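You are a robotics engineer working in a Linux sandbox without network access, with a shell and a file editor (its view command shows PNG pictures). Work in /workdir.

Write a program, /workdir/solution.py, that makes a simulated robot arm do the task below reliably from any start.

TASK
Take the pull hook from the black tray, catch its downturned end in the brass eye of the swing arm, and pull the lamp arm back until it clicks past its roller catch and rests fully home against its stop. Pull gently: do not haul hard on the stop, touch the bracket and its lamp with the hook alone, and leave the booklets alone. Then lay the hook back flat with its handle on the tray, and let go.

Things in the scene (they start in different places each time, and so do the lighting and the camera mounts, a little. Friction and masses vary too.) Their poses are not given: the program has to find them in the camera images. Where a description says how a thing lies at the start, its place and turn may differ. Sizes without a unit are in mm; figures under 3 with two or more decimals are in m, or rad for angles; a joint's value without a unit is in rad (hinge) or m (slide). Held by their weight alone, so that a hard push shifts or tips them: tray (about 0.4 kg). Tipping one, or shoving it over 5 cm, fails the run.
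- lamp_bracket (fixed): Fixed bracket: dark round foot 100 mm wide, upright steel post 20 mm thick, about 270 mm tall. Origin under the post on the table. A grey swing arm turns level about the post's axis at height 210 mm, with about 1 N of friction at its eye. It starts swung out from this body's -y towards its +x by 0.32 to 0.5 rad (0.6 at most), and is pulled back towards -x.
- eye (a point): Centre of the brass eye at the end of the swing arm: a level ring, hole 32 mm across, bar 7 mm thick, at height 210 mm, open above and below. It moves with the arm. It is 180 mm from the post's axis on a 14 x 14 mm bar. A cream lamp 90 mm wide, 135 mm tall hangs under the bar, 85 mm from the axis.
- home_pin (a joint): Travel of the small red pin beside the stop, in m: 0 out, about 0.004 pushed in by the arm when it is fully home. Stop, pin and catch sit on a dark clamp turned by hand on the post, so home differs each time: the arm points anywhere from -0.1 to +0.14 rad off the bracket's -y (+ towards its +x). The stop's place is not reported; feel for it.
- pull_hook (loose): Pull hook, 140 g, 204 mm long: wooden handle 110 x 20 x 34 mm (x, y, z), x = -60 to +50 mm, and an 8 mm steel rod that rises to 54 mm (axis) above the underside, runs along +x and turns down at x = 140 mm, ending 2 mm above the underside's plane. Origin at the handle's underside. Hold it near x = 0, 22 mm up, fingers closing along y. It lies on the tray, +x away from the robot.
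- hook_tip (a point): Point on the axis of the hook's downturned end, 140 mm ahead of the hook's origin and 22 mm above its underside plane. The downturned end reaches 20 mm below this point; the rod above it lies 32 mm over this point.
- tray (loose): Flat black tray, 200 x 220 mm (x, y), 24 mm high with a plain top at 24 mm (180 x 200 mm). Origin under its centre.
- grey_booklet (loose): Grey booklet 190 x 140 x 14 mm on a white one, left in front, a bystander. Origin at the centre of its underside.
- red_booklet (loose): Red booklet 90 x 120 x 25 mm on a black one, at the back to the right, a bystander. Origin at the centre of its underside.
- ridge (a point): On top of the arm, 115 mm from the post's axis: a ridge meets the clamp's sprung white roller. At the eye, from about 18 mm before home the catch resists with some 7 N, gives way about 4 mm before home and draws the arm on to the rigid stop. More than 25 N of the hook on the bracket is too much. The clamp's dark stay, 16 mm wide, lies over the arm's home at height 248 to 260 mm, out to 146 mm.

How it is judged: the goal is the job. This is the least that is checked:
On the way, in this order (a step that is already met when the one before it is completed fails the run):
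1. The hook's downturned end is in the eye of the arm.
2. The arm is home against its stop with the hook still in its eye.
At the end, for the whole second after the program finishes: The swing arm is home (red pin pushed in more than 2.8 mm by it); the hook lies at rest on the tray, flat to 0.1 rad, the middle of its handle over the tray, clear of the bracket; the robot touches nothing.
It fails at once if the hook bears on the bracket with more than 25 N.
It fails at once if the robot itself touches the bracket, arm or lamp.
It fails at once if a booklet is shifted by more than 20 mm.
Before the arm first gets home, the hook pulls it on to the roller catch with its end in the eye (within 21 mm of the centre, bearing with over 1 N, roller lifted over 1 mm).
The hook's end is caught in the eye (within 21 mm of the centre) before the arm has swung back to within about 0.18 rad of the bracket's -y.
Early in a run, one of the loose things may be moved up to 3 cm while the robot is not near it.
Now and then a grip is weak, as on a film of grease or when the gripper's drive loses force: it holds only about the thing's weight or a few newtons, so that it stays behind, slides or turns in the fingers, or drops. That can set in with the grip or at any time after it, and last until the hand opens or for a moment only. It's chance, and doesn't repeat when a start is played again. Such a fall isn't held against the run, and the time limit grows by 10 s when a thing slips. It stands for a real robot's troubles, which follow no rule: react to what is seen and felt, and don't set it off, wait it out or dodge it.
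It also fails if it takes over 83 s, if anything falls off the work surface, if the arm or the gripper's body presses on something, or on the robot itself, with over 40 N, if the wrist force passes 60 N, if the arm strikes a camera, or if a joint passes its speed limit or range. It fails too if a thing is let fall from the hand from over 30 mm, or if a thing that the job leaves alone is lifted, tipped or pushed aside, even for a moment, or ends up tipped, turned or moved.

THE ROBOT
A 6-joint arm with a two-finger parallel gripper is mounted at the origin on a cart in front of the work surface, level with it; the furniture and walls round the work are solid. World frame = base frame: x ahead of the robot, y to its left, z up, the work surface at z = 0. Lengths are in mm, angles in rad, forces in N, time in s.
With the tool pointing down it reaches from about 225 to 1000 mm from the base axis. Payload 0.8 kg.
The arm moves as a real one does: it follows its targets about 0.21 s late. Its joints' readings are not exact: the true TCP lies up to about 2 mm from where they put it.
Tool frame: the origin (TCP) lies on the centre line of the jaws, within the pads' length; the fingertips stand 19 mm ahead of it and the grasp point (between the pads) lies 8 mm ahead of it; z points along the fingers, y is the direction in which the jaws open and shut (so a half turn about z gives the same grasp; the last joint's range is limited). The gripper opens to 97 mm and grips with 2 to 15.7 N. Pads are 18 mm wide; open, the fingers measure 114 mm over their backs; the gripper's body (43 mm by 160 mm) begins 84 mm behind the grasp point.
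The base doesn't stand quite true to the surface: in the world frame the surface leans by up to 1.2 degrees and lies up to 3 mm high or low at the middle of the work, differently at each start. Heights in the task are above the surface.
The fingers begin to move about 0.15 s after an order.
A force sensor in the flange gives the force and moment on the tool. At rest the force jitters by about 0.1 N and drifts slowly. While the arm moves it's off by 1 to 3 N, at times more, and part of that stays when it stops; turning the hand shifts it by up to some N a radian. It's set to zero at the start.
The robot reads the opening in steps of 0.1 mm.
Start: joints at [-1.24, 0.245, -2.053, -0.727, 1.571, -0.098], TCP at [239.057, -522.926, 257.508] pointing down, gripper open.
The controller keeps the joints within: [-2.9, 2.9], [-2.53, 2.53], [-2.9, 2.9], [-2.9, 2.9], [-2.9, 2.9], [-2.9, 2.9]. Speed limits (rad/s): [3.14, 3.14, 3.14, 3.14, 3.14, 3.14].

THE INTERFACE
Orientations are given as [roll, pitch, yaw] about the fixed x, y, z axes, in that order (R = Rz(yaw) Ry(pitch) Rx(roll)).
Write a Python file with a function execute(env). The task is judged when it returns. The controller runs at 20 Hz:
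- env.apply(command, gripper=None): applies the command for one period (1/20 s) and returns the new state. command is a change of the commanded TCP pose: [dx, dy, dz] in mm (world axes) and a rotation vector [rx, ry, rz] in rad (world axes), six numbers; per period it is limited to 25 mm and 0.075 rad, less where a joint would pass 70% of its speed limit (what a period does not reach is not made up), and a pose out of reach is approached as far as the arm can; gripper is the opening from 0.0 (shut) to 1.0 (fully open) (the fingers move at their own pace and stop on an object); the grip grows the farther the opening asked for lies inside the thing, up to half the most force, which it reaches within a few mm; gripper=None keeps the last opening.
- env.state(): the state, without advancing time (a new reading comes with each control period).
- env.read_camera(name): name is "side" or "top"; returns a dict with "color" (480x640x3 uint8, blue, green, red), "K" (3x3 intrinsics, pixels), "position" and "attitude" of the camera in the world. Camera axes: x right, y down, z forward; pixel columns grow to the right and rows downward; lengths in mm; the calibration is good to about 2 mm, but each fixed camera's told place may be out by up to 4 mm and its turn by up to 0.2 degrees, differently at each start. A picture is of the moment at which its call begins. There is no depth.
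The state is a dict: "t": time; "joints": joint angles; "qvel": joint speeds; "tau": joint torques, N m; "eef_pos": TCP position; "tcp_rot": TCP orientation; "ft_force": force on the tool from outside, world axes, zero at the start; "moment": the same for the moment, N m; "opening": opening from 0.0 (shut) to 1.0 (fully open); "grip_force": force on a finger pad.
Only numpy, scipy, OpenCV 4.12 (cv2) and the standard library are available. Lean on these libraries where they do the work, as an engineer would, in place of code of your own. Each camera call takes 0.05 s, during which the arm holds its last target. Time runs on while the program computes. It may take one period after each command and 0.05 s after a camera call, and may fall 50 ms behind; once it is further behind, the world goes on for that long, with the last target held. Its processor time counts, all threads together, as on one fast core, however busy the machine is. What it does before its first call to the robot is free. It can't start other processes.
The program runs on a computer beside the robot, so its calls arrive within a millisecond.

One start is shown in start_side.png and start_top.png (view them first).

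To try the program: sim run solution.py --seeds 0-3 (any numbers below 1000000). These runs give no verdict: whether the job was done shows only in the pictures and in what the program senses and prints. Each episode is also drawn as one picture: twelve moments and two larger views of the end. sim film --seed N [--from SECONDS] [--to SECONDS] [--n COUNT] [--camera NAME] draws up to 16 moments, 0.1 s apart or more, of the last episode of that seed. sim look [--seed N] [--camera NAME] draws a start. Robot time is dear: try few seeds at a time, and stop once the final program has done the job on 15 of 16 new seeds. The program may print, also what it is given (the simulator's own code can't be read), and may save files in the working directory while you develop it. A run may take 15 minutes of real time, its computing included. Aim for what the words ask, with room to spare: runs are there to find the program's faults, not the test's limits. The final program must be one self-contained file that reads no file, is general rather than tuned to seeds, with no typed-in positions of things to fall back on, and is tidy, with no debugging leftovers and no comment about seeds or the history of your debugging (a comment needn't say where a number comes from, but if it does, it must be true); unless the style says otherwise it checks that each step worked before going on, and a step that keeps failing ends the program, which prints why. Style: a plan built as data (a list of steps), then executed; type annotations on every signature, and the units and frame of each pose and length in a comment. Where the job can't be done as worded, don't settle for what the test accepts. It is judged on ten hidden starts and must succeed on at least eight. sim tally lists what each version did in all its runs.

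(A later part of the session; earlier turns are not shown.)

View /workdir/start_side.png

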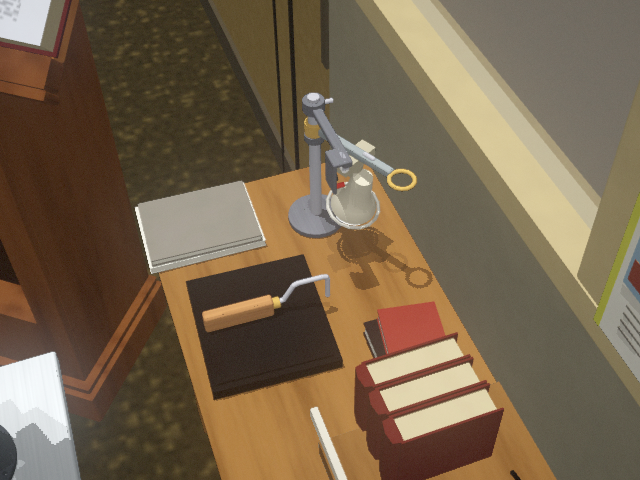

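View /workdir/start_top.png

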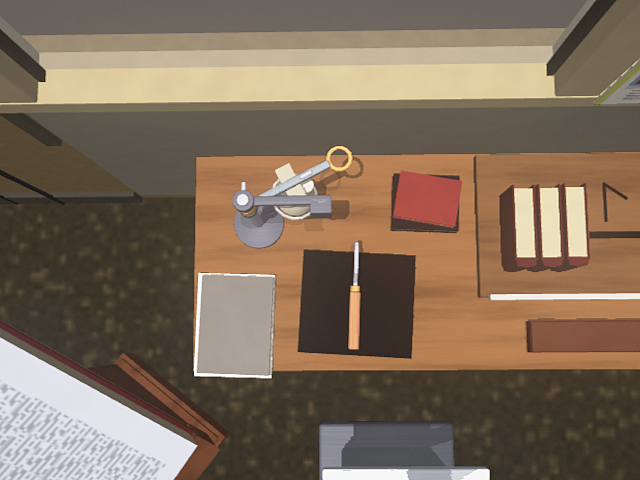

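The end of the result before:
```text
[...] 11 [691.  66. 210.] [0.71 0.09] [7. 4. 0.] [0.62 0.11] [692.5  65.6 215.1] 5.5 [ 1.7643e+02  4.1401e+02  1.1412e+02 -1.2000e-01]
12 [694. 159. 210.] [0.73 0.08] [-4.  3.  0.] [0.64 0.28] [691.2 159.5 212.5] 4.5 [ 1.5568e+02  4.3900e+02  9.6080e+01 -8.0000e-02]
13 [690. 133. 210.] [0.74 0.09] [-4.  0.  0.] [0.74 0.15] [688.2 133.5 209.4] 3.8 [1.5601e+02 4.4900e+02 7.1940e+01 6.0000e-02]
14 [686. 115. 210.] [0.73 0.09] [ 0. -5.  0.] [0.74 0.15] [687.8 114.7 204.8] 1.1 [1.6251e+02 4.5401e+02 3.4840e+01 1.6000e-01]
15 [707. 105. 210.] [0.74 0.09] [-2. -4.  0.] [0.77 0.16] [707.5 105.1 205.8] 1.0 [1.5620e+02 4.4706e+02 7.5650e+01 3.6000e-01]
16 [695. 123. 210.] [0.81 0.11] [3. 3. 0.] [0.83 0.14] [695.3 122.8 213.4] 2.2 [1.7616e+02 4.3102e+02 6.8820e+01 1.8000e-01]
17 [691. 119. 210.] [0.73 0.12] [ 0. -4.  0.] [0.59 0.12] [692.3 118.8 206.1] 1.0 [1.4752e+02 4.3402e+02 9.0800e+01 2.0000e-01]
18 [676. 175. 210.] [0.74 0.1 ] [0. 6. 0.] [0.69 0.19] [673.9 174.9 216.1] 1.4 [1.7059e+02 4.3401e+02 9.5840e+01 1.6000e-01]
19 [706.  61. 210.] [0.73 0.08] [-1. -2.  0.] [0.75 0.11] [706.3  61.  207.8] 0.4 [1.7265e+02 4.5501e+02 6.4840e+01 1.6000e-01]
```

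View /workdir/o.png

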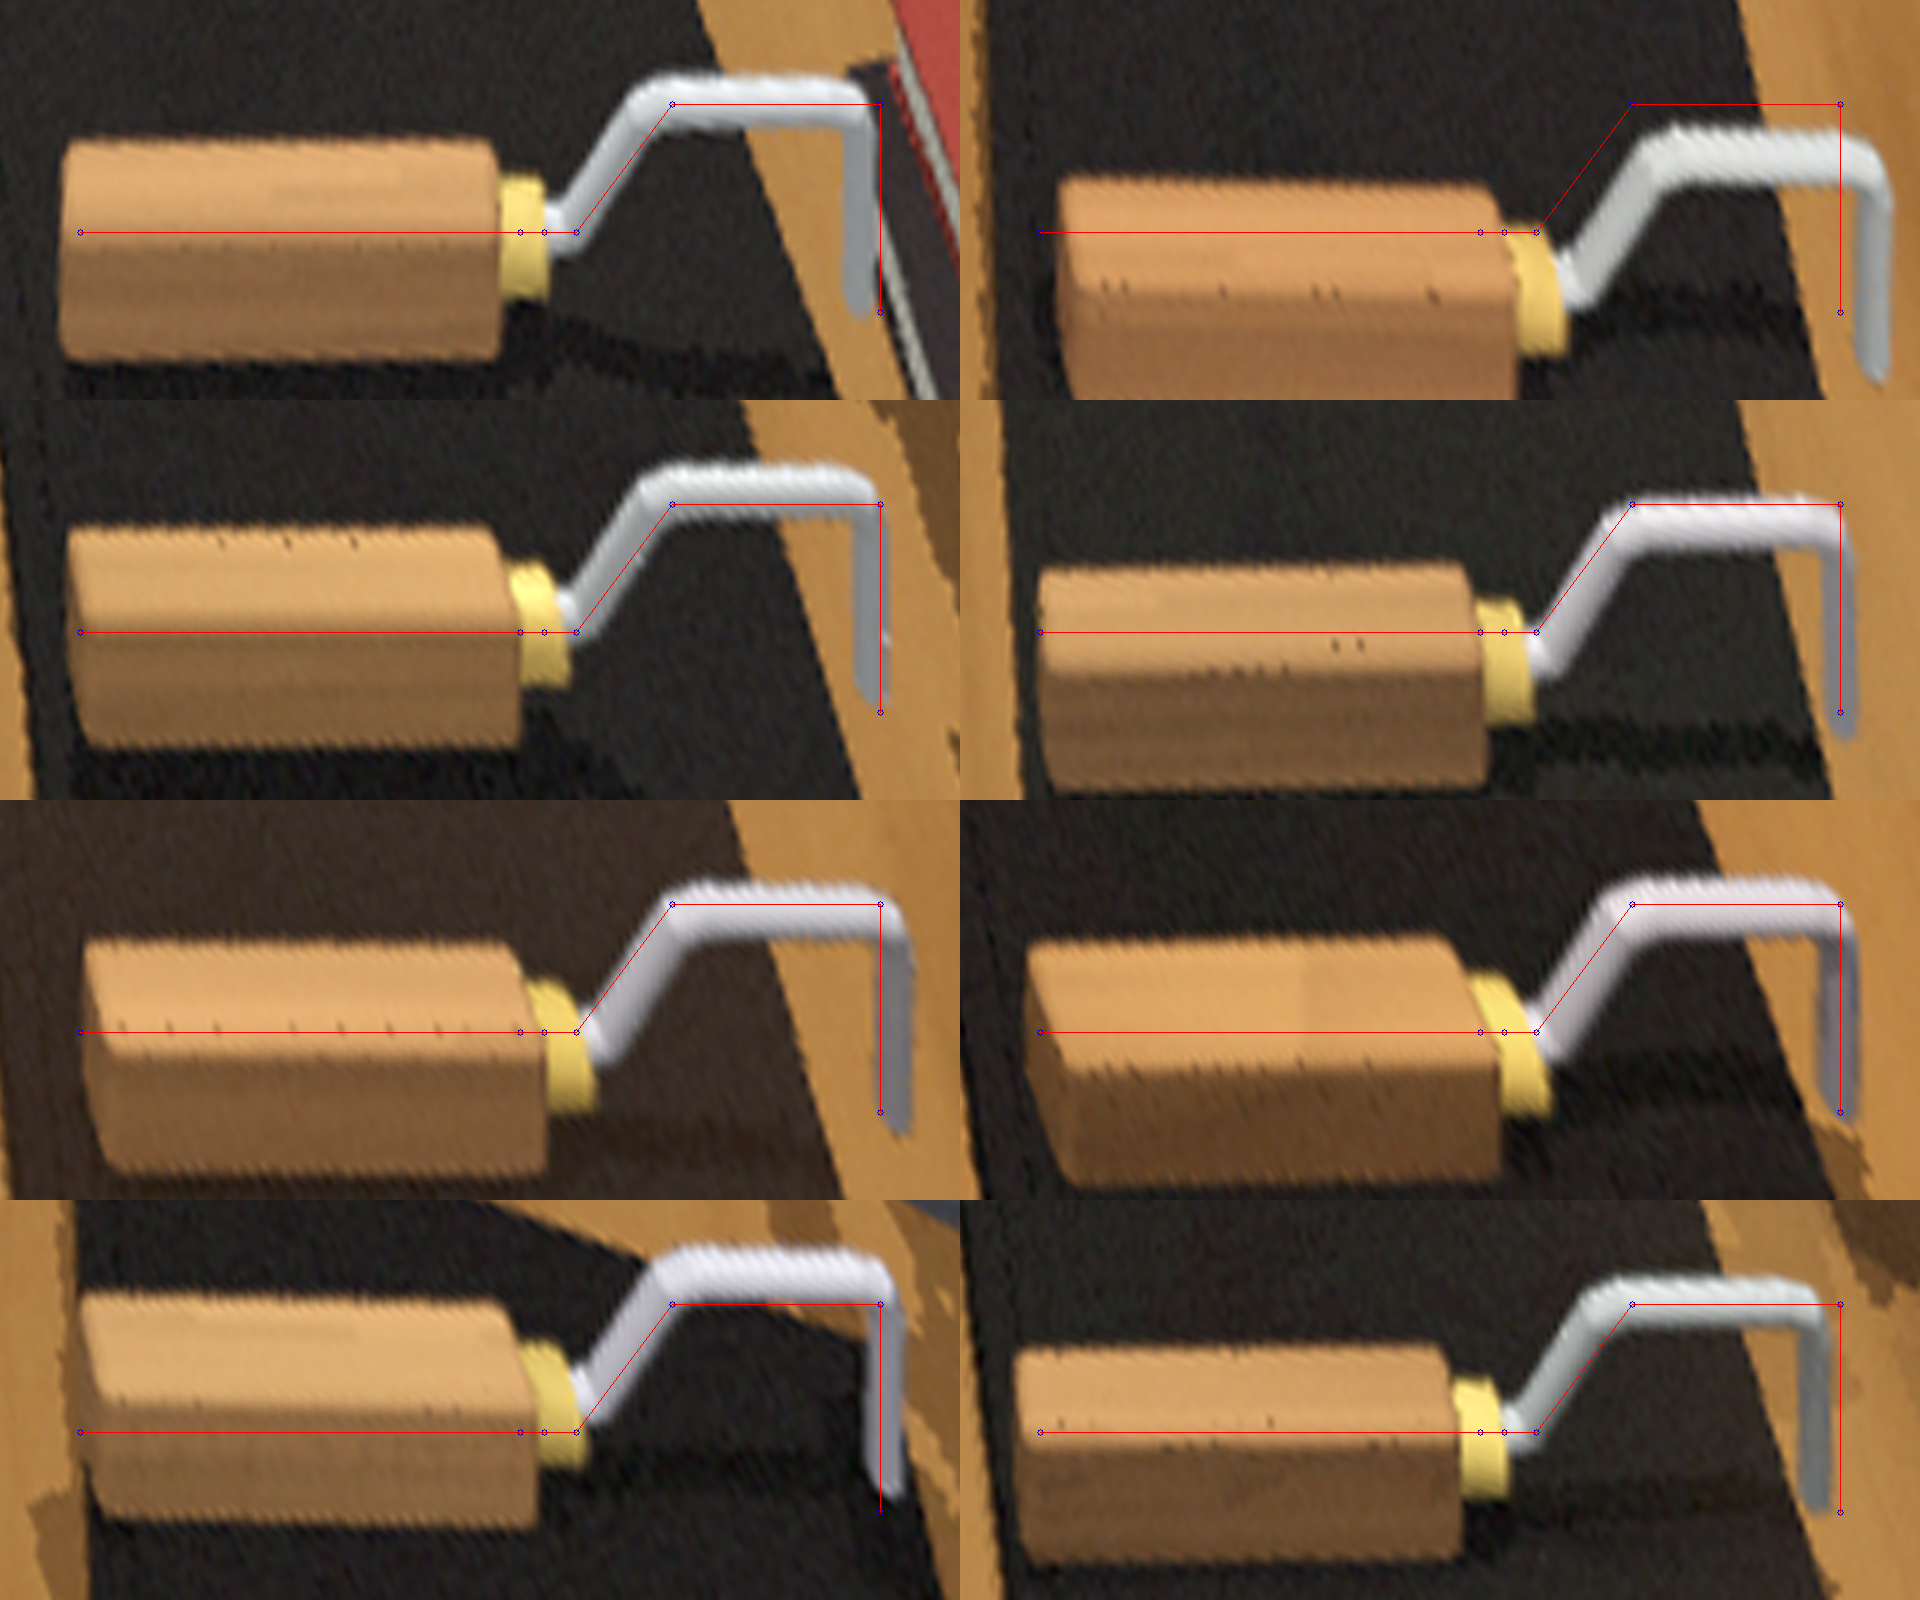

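```bash
cd /workdir; cat > logenv.py <<'E'
import pickle as _pk, time as _tm
class LogEnv:
    def __init__(s,env): s.e=env;s.st=[];s.im=[]
    def apply(s,c,gripper=None):
        r=s.e.apply(c,gripper=gripper);s.st.append(dict(r,cmd=list(c),g=gripper));return r
    def state(s): return s.e.state()
    def read_camera(s,n):
        st=s.e.state();r=s.e.read_camera(n);s.im.append((n,st,r));return r
    def save(s):
        k='%.3f'%[r for n,_,r in s.im if n=='top'][0]['position'][0];print('KEY',k)
        _pk.dump((s.st,s.im),open('d/r_%s.pkl'%k,'wb'))
E
(sed '/^if __name__/,$d' p0.py; cat logenv.py; cat <<'E'
def execute(e0):
    env=LogEnv(e0)
    def look(): return V(env.read_camera('top')),V(env.read_camera('side'))
    t,s=look();E,_=tri((t,s),(eye(t)[0],eye(s)[0]));h=handle(t)
    st=env.state();C=[st['eef_pos'].copy(),Rot.from_euler('xyz',st['tcp_rot'])]
    def mv(p,yaw,T,w=8):
        R=Rot.from_euler('xyz',[np.pi,0,yaw]);d=np.r_[np.array(p)-C[0],(R*C[1].inv()).as_rotvec()]
        u=np.linspace(0,1,int(T*20)+1)
        for k in np.diff(u*u*(3-2*u)): env.apply(d*k)
        C[:]=[np.array(p,float),R];hold(w)
        st=env.state();print(round(st['t'],2),np.round(st['eef_pos']-C[0],1),np.round(st['tcp_rot'],3),np.round(st['ft_force'],2),np.round(st['moment'],3),st['opening']*97,st['grip_force'])
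    def hold(n,g=None):
        for _ in range(n): env.apply(np.zeros(6),gripper=g)
    hold(1,.55);mv([h[1],h[2],300],h[3],3);look();mv([h[1],h[2],120],h[3],1.2);look()
    mv([h[1],h[2],53],h[3],1);look();hold(20,0.);mv([h[1],h[2],53],h[3],.1);mv([h[1],h[2],75],h[3],.7);look()
    mv([h[1],h[2],265],0,1.5);look();mv(E+[-140,0,50],0,1.2);look();mv(E+[-140,0,8],0,1.2);look()
    d=t.ray((230.5,215.3));post=t.p+d*(270-t.p[2])/d[2];print(post,np.linalg.norm((E-post)[:2]))
    a=np.arctan2(E[0]-post[0],post[1]-E[1]);f0=env.state()['ft_force']
    for i in range(200):
        d=np.array([-np.cos(a),-np.sin(a) if i>12 else 0,0,0,0,0])*.8;a-=.8/180*(i>14);st=env.apply(d);C[0]+=d[:3]
        if (st['ft_force']-f0)[0]>11:break
    mv(C[0]+[5,0,0],0,.2);look();mv(C[0]+[10,0,0],0,.5);look();mv(C[0]+[0,0,45],0,1);look()
    mv([h[1],h[2],265],h[3],1);mv([h[1],h[2],65],h[3],1.5);mv([h[1],h[2],51],h[3],1.5);hold(15,.55);mv([h[1],h[2],150],h[3],1);look()
    env.save()
E
) > x1.py; sim run x1.py --seeds 3
```

```text
seed 3: ran (32.12 s, 0.28 s of it while the program computed)
  peaks (forces smoothed over 0.04 s; joint_speed as a share of its limit): {'wrist_N': 16.04, 'joint_speed': 0.26}
  printed:
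    3.83 [-0.3 -0.8  0.6] [ 3.142e+00 -2.000e-03 -2.000e-02] [-2.09  0.01 -0.95] [-0.001  0.039 -0.006] 53.28771748135875 0.0
    5.53 [ 1.1 -0.4  1.9] [ 3.142 -0.004 -0.02 ] [-1.1  -0.11 -0.67] [ 0.007 -0.003  0.011] 53.28771748135875 0.0
    7.03 [ 0.3 -0.5  1.2] [ 3.141e+00 -3.000e-03 -2.000e-02] [-2.42 -0.1  -0.7 ] [-0.001  0.034  0.012] 53.28771748135875 0.0
    8.62 [ 0.2 -0.5  0.8] [ 3.141e+00 -2.000e-03 -2.000e-02] [-1.74 -0.26 -0.37] [ 0.004  0.037 -0.003] 19.99871582435791 7.844758182764053
    9.72 [-1.2 -0.4  0.1] [-3.142  0.    -0.02 ] [-1.64 -0.02 -1.97] [ 0.026  0.026 -0.001] 19.99871582435791 7.843461781740189
    11.72 [-0.2 -0.4 -0.1] [ 3.142e+00 -1.000e-03 -0.000e+00] [-2.04  0.1  -2.25] [-0.002  0.05  -0.002] 19.99871582435791 7.843479663133621
    13.43 [-0.1 -0.6  0.9] [-3.141e+00 -3.000e-03 -0.000e+00] [-2.11 -0.03 -2.16] [ 0.009  0.032 -0.005] 19.99871582435791 7.843513190746307
    15.12 [ 0.2 -0.5  1. ] [ 3.141e+00 -2.000e-03 -0.000e+00] [-2.04 -0.49 -2.  ] [ 0.003  0.03  -0.017] 19.99871582435791 7.843451052904129
    [577.40487789 286.258867   270.        ] 178.36631032089122
    20.77 [ 0.7 -1.2  3.8] [-3.141 -0.012 -0.   ] [10.13  1.2  -2.96] [ 0.219 -2.173  0.118] 20.125289975144984 7.859547659754753
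    21.77 [-0.7 -0.2  0.5] [ 3.141e+00 -1.000e-03 -0.000e+00] [-1.77  0.27 -1.63] [-0.008  0.026 -0.013] 20.125289975144984 7.7938467264175415
    23.27 [ 0.1 -0.6  0.4] [ 3.141e+00 -2.000e-03 -0.000e+00] [-1.05  0.42 -2.36] [0.011 0.028 0.004] 20.125289975144984 7.794007211923599
    24.77 [ 0.3 -0.2  0.8] [ 3.141e+00 -2.000e-03 -2.000e-02] [-1.41  0.09 -1.87] [ 0.012  0.02  -0.003] 20.125289975144984 7.79399648308754
    26.68 [ 0.4 -0.3  1.8] [ 3.142e+00 -3.000e-03 -2.000e-02] [-1.32  0.35 -1.99] [ 0.004  0.031 -0.01 ] 20.125289975144984 7.79380738735199
    28.57 [ 1.6 -0.7  2.7] [ 3.142 -0.01  -0.021] [-5.21 -0.04 14.81] [0.066 0.706 0.01 ] 19.99871582435791 7.86541074514389
    30.73 [-1.  -0.6 -0.8] [ 3.142e+00  1.000e-03 -2.100e-02] [-1.71  0.14 -0.19] [ 0.006  0.018 -0.002] 53.28771748135875 0.0
    KEY 406.023
seed 3 drawn, picture: /workdir/pics/film_25_3.png
1 run
```

```bash
cd /workdir; mv d/r_406.023.pkl d/x3.pkl; python3 -c "import matplotlib" ; cat > v1.py <<'E'
import pickle,cv2,numpy as np
st,im=pickle.load(open('d/x3.pkl','rb'))
for n,box in(('top',(190,90,450,380)),('side',(150,40,480,400))):
    ims=[cv2.resize(r['color'][box[1]:box[3],box[0]:box[2]],None,fx=1.5,fy=1.5,interpolation=cv2.INTER_CUBIC) for k,_,r in im if k==n]
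    cv2.imwrite(f'm_{n}.png',np.vstack([np.hstack(ims[i*4:i*4+4]) for i in range(3)]))
np.set_printoptions(suppress=True,precision=2,linewidth=200)
for s in st:
    if 15<s['t']<21.5 or 27.3<s['t']<28.5: print('%.2f'%s['t'],s['eef_pos'],s['ft_force'],s['moment'],'%.1f'%(s['opening']*97))
E
python3 v1.py
```

View /workdir/m_top.png

View /workdir/m_side.png

```text
15.03 [502.2  119.5  219.12] [-2.21 -0.12 -2.18] [0.   0.05 0.  ] 20.0
15.07 [502.21 119.5  219.06] [-2.04 -0.51 -2.01] [ 0.01  0.04 -0.01] 20.0
15.12 [502.21 119.5  219.01] [-2.04 -0.49 -2.  ] [ 0.    0.03 -0.02] 20.0
15.28 [502.19 119.5  218.9 ] [-2.08 -0.16 -1.85] [0.01 0.02 0.  ] 20.0
15.32 [502.15 119.49 218.86] [-2.03 -0.14 -1.63] [0.01 0.05 0.01] 20.0
15.38 [501.99 119.47 218.73] [-1.54 -0.02 -1.67] [-0.    0.04 -0.  ] 20.0
15.43 [501.62 119.43 218.43] [-1.52 -0.13 -1.82] [-0.    0.03 -0.  ] 20.0
15.47 [501.09 119.36 217.99] [-1.49 -0.04 -2.29] [-0.01  0.03  0.01] 20.0
15.53 [500.46 119.28 217.48] [-1.21 -0.07 -2.17] [0.   0.03 0.  ] 20.0
15.57 [499.73 119.38 216.93] [-1.27 -0.54 -2.48] [-0.02  0.02  0.01] 20.0
15.62 [498.97 119.49 216.35] [-0.95  0.39 -1.28] [0.   0.02 0.  ] 20.0
15.68 [498.21 119.55 215.76] [-0.65  0.42 -1.53] [0.01 0.   0.  ] 20.0
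15.72 [497.4  119.58 215.44] [-0.53 -0.16 -2.15] [ 0.02 -0.   -0.01] 20.0
15.78 [496.67 119.58 215.68] [-0.5   0.14 -2.15] [ 0.01  0.01 -0.01] 20.0
15.82 [496.01 119.59 216.25] [-0.94 -0.64 -1.86] [ 0.    0.02 -0.02] 20.0
15.88 [495.36 119.59 216.86] [-1.38 -0.28 -2.1 ] [-0.    0.04  0.  ] 20.0
15.93 [494.68 119.58 217.41] [-1.24 -0.34 -1.7 ] [-0.01  0.01  0.01] 20.0
15.97 [493.97 119.55 217.82] [-0.89 -0.65 -1.8 ] [-0.02  0.03  0.01] 20.0
16.02 [493.23 119.47 218.13] [-1.79 -0.54 -2.52] [-0.    0.03  0.  ] 20.0
16.07 [492.48 119.38 218.34] [-2.    0.   -3.29] [ 0.01  0.05 -0.02] 20.0
16.12 [491.77 119.3  218.52] [-0.83 -0.12 -2.49] [ 0.05 -0.12  0.02] 20.0
16.18 [491.17 119.23 218.75] [-0.46 -0.19 -2.4 ] [ 0.04 -0.11  0.02] 20.0
16.23 [490.45 119.13 218.87] [-0.65  0.06 -1.67] [ 0.04 -0.09  0.02] 20.0
16.27 [489.65 119.02 218.91] [-0.63  0.17 -1.73] [ 0.04 -0.11  0.01] 20.0
16.32 [488.82 118.91 218.92] [-0.7   0.04 -2.06] [ 0.03 -0.14 -0.  ] 20.0
16.38 [487.99 118.8  218.9 ] [-0.72 -0.43 -1.8 ] [ 0.02 -0.13 -0.  ] 20.0
16.43 [487.17 118.69 218.89] [-1.31 -0.38 -1.98] [ 0.01 -0.14  0.01] 20.0
16.48 [486.35 118.58 218.88] [-0.84 -0.21 -1.8 ] [-0.02 -0.14 -0.  ] 20.0
16.52 [485.54 118.47 218.87] [-0.86 -0.43 -2.2 ] [-0.04 -0.15 -0.04] 20.0
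16.57 [484.73 118.36 218.86] [-0.59 -0.19 -2.21] [-0.04 -0.15 -0.04] 20.0
16.62 [483.91 118.26 218.85] [-0.93 -0.02 -2.02] [-0.04 -0.14 -0.06] 20.0
16.68 [483.13 117.99 218.82] [-1.27 -0.1  -2.19] [ 0.   -0.12 -0.  ] 20.0
16.73 [482.39 117.53 218.8 ] [-0.71 -0.34 -1.94] [ 0.01 -0.12  0.  ] 20.0
16.77 [481.68 117.04 218.79] [-0.95 -0.07 -2.4 ] [ 0.03 -0.12  0.01] 20.0
16.82 [480.97 116.56 218.78] [-0.85  0.33 -2.8 ] [ 0.06 -0.11  0.04] 20.0
16.88 [480.25 116.08 218.77] [-0.93  0.93 -2.69] [ 0.08 -0.12  0.06] 20.0
16.93 [479.54 115.63 218.77] [-1.09  1.49 -1.85] [ 0.08 -0.12  0.06] 20.0
16.98 [478.82 115.21 218.76] [-0.79  1.08 -1.81] [ 0.07 -0.12  0.05] 20.0
17.02 [478.09 114.83 218.77] [-0.3   0.56 -1.85] [ 0.07 -0.13  0.07] 20.0
17.07 [477.35 114.48 218.76] [-0.46  0.85 -1.66] [ 0.07 -0.12  0.05] 20.0
17.12 [476.61 114.16 218.76] [-0.22  0.49 -1.85] [ 0.07 -0.12  0.06] 20.0
17.18 [475.86 113.87 218.77] [-0.06  1.24 -2.32] [ 0.08 -0.11  0.04] 20.0
17.23 [475.1  113.6  218.77] [-0.01  0.79 -1.88] [ 0.06 -0.12  0.07] 20.0
17.27 [474.34 113.36 218.77] [-0.15  0.17 -2.58] [ 0.08 -0.12  0.04] 20.0
17.32 [473.57 113.13 218.77] [-0.3   0.29 -1.93] [ 0.07 -0.12  0.06] 20.0
17.38 [472.8  112.91 218.77] [-0.56  0.58 -1.8 ] [ 0.08 -0.13  0.04] 20.0
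17.43 [472.04 112.69 218.77] [-1.36  0.53 -1.84] [ 0.07 -0.11  0.04] 20.0
17.48 [471.26 112.49 218.77] [-0.63  0.5  -2.2 ] [ 0.06 -0.12  0.05] 20.0
17.52 [470.49 112.29 218.77] [-0.68  0.57 -2.72] [ 0.07 -0.12  0.05] 20.0
17.57 [469.71 112.09 218.77] [-0.82  0.81 -2.15] [ 0.07 -0.1   0.04] 20.0
17.62 [468.93 111.9  218.77] [-0.76  0.24 -2.17] [ 0.06 -0.14  0.04] 20.0
17.68 [468.15 111.72 218.77] [-0.39 -0.04 -1.73] [ 0.05 -0.12  0.03] 20.0
17.73 [467.37 111.59 218.77] [ 0.03  0.58 -1.62] [ 0.06 -0.13  0.03] 20.0
17.77 [466.6  111.4  218.77] [-0.12  0.7  -2.2 ] [ 0.05 -0.12  0.02] 20.0
17.82 [465.82 111.23 218.78] [-0.61  1.15 -2.5 ] [ 0.06 -0.14  0.05] 20.0
17.88 [465.03 111.05 218.77] [-0.56  0.98 -2.15] [ 0.06 -0.1   0.04] 20.0
17.93 [464.25 110.88 218.78] [-0.07  0.94 -1.81] [ 0.07 -0.13  0.05] 20.0
17.98 [463.47 110.71 218.77] [-0.33  0.73 -1.79] [ 0.06 -0.13  0.03] 20.0
18.02 [462.69 110.54 218.78] [-0.66  0.03 -1.84] [ 0.05 -0.11  0.03] 20.0
18.07 [461.91 110.38 218.78] [-0.69  0.32 -2.05] [ 0.05 -0.12  0.04] 20.0
18.12 [461.12 110.22 218.77] [-0.64 -0.11 -1.81] [ 0.05 -0.11  0.03] 20.0
18.18 [460.34 110.06 218.77] [ 0.25 -0.4  -1.84] [ 0.05 -0.13  0.03] 20.0
18.23 [459.55 109.91 218.78] [ 0.2  -0.13 -1.49] [ 0.04 -0.12  0.02] 20.0
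18.27 [458.76 109.76 218.77] [-0.15  0.11 -1.57] [ 0.07 -0.13  0.02] 20.0
18.32 [457.98 109.61 218.78] [ 0.21  0.33 -1.33] [ 0.05 -0.13  0.03] 20.0
18.38 [457.19 109.47 218.78] [-0.09  0.32 -1.71] [ 0.05 -0.13  0.02] 20.0
18.43 [456.41 109.32 218.78] [-0.46 -0.14 -2.12] [ 0.05 -0.13  0.03] 20.0
18.48 [455.62 109.19 218.78] [-0.36  0.15 -2.52] [ 0.05 -0.12  0.01] 20.0
18.52 [454.83 109.05 218.78] [ 0.19  0.14 -1.98] [ 0.05 -0.12  0.03] 20.0
18.57 [454.05 108.93 218.78] [-0.34  0.41 -2.26] [ 0.03 -0.13  0.03] 20.0
18.62 [453.25 108.8  218.78] [-0.13  0.73 -2.02] [ 0.06 -0.13  0.05] 20.0
18.68 [452.46 108.68 218.77] [-0.68  0.87 -2.33] [ 0.06 -0.11  0.02] 20.0
18.73 [451.68 108.57 218.78] [-0.15  1.03 -2.45] [ 0.06 -0.16  0.05] 20.0
18.77 [451.08 108.47 218.93] [ 0.96  0.63 -2.69] [ 0.08 -0.35  0.07] 20.0
18.82 [450.68 108.38 219.21] [ 2.43  0.82 -2.73] [ 0.09 -0.58  0.05] 20.0
18.88 [450.34 108.27 219.55] [ 3.5   0.95 -2.66] [ 0.05 -0.8   0.02] 20.0
18.93 [449.93 108.16 219.84] [ 5.01  0.61 -2.6 ] [ 0.07 -1.05  0.04] 20.0
18.98 [449.66 108.07 220.24] [ 5.85  0.6  -2.63] [ 0.07 -1.26  0.05] 20.0
19.02 [449.24 107.98 220.55] [ 6.73  0.16 -2.71] [ 0.09 -1.37  0.05] 20.0
19.07 [448.93 107.91 220.93] [ 7.79  0.71 -2.86] [ 0.12 -1.57  0.07] 20.0
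19.12 [448.6  107.85 221.31] [ 7.44  0.77 -2.55] [ 0.12 -1.56  0.05] 20.0
19.18 [447.97 107.77 221.44] [ 8.05  0.44 -3.09] [ 0.13 -1.67  0.08] 20.0
19.23 [447.12 107.69 221.4 ] [ 6.6   0.39 -2.56] [ 0.14 -1.51  0.09] 20.0
19.27 [446.26 107.61 221.35] [ 7.12  0.99 -2.22] [ 0.2  -1.56  0.09] 20.0
19.32 [445.49 107.52 221.37] [ 7.16  0.77 -2.49] [ 0.18 -1.53  0.1 ] 20.0
19.38 [444.9  107.42 221.53] [ 8.74  0.57 -2.2 ] [ 0.16 -1.8   0.1 ] 20.1
19.43 [444.19 107.35 221.6 ] [ 7.96  0.59 -2.12] [ 0.17 -1.71  0.08] 20.1
19.48 [443.26 107.24 221.49] [ 8.18  0.63 -2.72] [ 0.16 -1.62  0.11] 20.1
19.52 [442.26 107.16 221.33] [ 7.58  0.74 -2.63] [ 0.2  -1.48  0.14] 20.1
19.57 [441.23 107.06 221.16] [ 6.41  1.17 -2.27] [ 0.25 -1.33  0.14] 20.1
19.62 [440.2  106.95 220.98] [ 5.17  1.18 -2.43] [ 0.24 -1.19  0.14] 20.1
19.68 [439.18 106.84 220.82] [ 4.82  1.75 -1.74] [ 0.22 -1.09  0.14] 20.1
19.73 [438.16 106.72 220.65] [ 4.14  1.3  -1.45] [ 0.21 -1.02  0.14] 20.1
19.77 [437.11 106.6  220.46] [ 3.64  0.39 -1.39] [ 0.21 -0.9   0.14] 20.1
19.82 [436.09 106.49 220.29] [ 3.72  1.17 -1.66] [ 0.23 -0.88  0.14] 20.1
19.88 [435.07 106.36 220.12] [ 3.68  1.33 -0.33] [ 0.16 -0.79  0.13] 20.1
19.93 [433.76 106.23 219.69] [ 0.72  1.23 -0.67] [ 0.17 -0.47  0.13] 20.1
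19.98 [432.39 106.07 219.2 ] [ 2.37  1.68 -1.49] [ 0.2  -0.83  0.13] 20.1
20.02 [432.07 106.02 219.51] [ 5.32  1.95 -1.57] [ 0.25 -1.27  0.16] 20.1
20.07 [431.95 105.99 219.99] [ 6.7   1.85 -2.79] [ 0.2  -1.46  0.12] 20.1
20.12 [431.79 105.95 220.45] [ 7.86  1.1  -2.8 ] [ 0.2  -1.63  0.11] 20.1
20.18 [431.56 105.92 220.86] [ 9.    0.95 -2.84] [ 0.2  -1.85  0.11] 20.1
20.23 [431.3  105.88 221.27] [ 9.65  1.44 -2.55] [ 0.19 -2.04  0.11] 20.1
20.27 [431.01 105.84 221.61] [10.13  1.06 -2.96] [ 0.19 -2.16  0.12] 20.1
20.32 [430.87 105.82 221.82] [10.26  1.15 -2.83] [ 0.2  -2.16  0.1 ] 20.1
20.38 [430.87 105.83 221.83] [ 9.98  1.32 -2.92] [ 0.2  -2.16  0.12] 20.1
20.43 [430.87 105.83 221.83] [10.08  1.3  -3.02] [ 0.21 -2.17  0.13] 20.1
20.48 [430.87 105.83 221.83] [10.21  1.19 -3.13] [ 0.22 -2.17  0.12] 20.1
20.52 [430.87 105.83 221.83] [10.2   1.5  -2.92] [ 0.22 -2.16  0.11] 20.1
20.57 [430.87 105.83 221.83] [10.15  1.12 -3.02] [ 0.23 -2.18  0.13] 20.1
20.62 [430.87 105.82 221.83] [10.21  1.21 -3.27] [ 0.21 -2.17  0.12] 20.1
20.68 [430.87 105.83 221.83] [10.16  1.39 -2.87] [ 0.21 -2.19  0.14] 20.1
20.73 [430.87 105.83 221.83] [10.19  1.22 -2.85] [ 0.21 -2.18  0.12] 20.1
20.77 [430.87 105.83 221.83] [10.13  1.2  -2.96] [ 0.22 -2.17  0.12] 20.1
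20.93 [430.87 105.83 221.83] [10.5   1.27 -2.96] [ 0.21 -2.16  0.11] 20.1
20.98 [430.87 105.83 221.83] [10.14  1.34 -2.93] [ 0.21 -2.19  0.11] 20.1
21.02 [430.87 105.83 221.83] [10.13  1.46 -3.04] [ 0.2  -2.18  0.12] 20.1
21.07 [430.87 105.82 221.83] [10.11  1.25 -2.9 ] [ 0.21 -2.17  0.11] 20.1
21.12 [430.91 105.85 221.86] [ 8.26  1.38 -3.01] [ 0.2  -1.81  0.13] 20.1
21.18 [431.04 105.88 221.85] [ 5.84  0.96 -2.68] [ 0.19 -1.34  0.1 ] 20.1
21.23 [431.14 105.89 221.4 ] [ 3.78  1.11 -1.82] [ 0.18 -1.04  0.1 ] 20.1
21.27 [431.29 105.94 220.73] [ 1.49  0.68 -1.66] [ 0.15 -0.61  0.09] 20.1
21.32 [431.53 105.96 219.93] [-0.39  0.84 -1.69] [ 0.08 -0.22  0.06] 20.1
21.38 [432.02 105.99 218.97] [-1.99 -0.54 -2.07] [-0.01  0.06  0.01] 20.1
21.43 [433.26 106.13 218.42] [-1.69 -0.05 -1.99] [-0.01  0.05  0.01] 20.1
21.48 [434.9  106.32 218.31] [-1.63  0.67 -1.59] [-0.01  0.04 -0.01] 20.1
27.32 [422.19  45.39  62.69] [-1.93 -0.09 -2.27] [ 0.01  0.03 -0.01] 20.1
27.38 [422.19  45.38  62.09] [-1.81 -0.18 -1.68] [-0.01  0.05 -0.02] 20.1
27.43 [422.18  45.38  61.46] [-1.9  -0.21 -2.25] [-0.02  0.04 -0.02] 20.1
27.48 [422.18  45.38  60.81] [-2.03  0.35 -2.28] [-0.    0.04  0.  ] 20.1
27.52 [422.17  45.38  60.14] [-2.16  0.04 -2.74] [ 0.    0.05 -0.01] 20.1
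27.57 [422.17  45.38  59.46] [-1.65 -0.07 -2.74] [0.   0.03 0.  ] 20.1
27.62 [422.16  45.38  58.77] [-1.21 -0.06 -2.59] [-0.01  0.03 -0.01] 20.1
27.68 [422.17  45.38  58.09] [-1.76 -0.4  -1.91] [ 0.01  0.04 -0.  ] 20.1
27.73 [422.16  45.38  57.41] [-1.07 -0.63 -1.72] [ 0.01  0.02 -0.02] 20.1
27.77 [422.16  45.38  56.74] [-1.91 -0.65 -1.76] [-0.01  0.04 -0.01] 20.1
27.82 [422.15  45.38  56.09] [-1.69 -0.61 -2.11] [-0.    0.04 -0.03] 20.1
27.88 [422.25  45.38  55.56] [-1.78 -0.73 -0.54] [-0.01  0.02 -0.02] 20.1
27.93 [422.4   45.39  55.12] [-1.64 -0.5   0.41] [0.02 0.03 0.02] 20.0
27.98 [422.4   45.38  54.61] [-1.97 -0.81  0.56] [-0.01  0.01 -0.01] 20.0
28.02 [422.38  45.38  54.09] [-2.54 -0.34  0.42] [0.01 0.02 0.01] 20.0
28.07 [422.67  45.39  53.9 ] [-3.41 -0.4   7.3 ] [0.06 0.34 0.01] 20.0
28.12 [422.97  45.37  53.88] [-4.23 -0.5   9.68] [ 0.07  0.46 -0.  ] 20.0
28.18 [423.19  45.37  53.86] [-4.66 -0.06 12.23] [ 0.06  0.61 -0.02] 20.0
28.23 [423.37  45.36  53.84] [-4.97 -0.52 12.82] [0.05 0.64 0.01] 20.0
28.27 [423.49  45.36  53.8 ] [-5.21 -0.21 13.83] [0.07 0.66 0.02] 20.0
28.32 [423.56  45.37  53.77] [-4.63 -0.38 13.7 ] [ 0.05  0.55 -0.  ] 20.0
28.38 [423.59  45.36  53.72] [-5.02 -0.12 14.25] [ 0.05  0.64 -0.  ] 20.0
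28.43 [423.6   45.36  53.69] [-4.64 -0.02 13.91] [0.08 0.59 0.  ] 20.0
28.48 [423.63  45.36  53.67] [-4.75  0.1  14.17] [0.08 0.6  0.02] 20.0
Traceback (most recent call last):
  File "<string>", line 1, in <module>
    import matplotlib
ModuleNotFoundError: No module named 'matplotlib'
```

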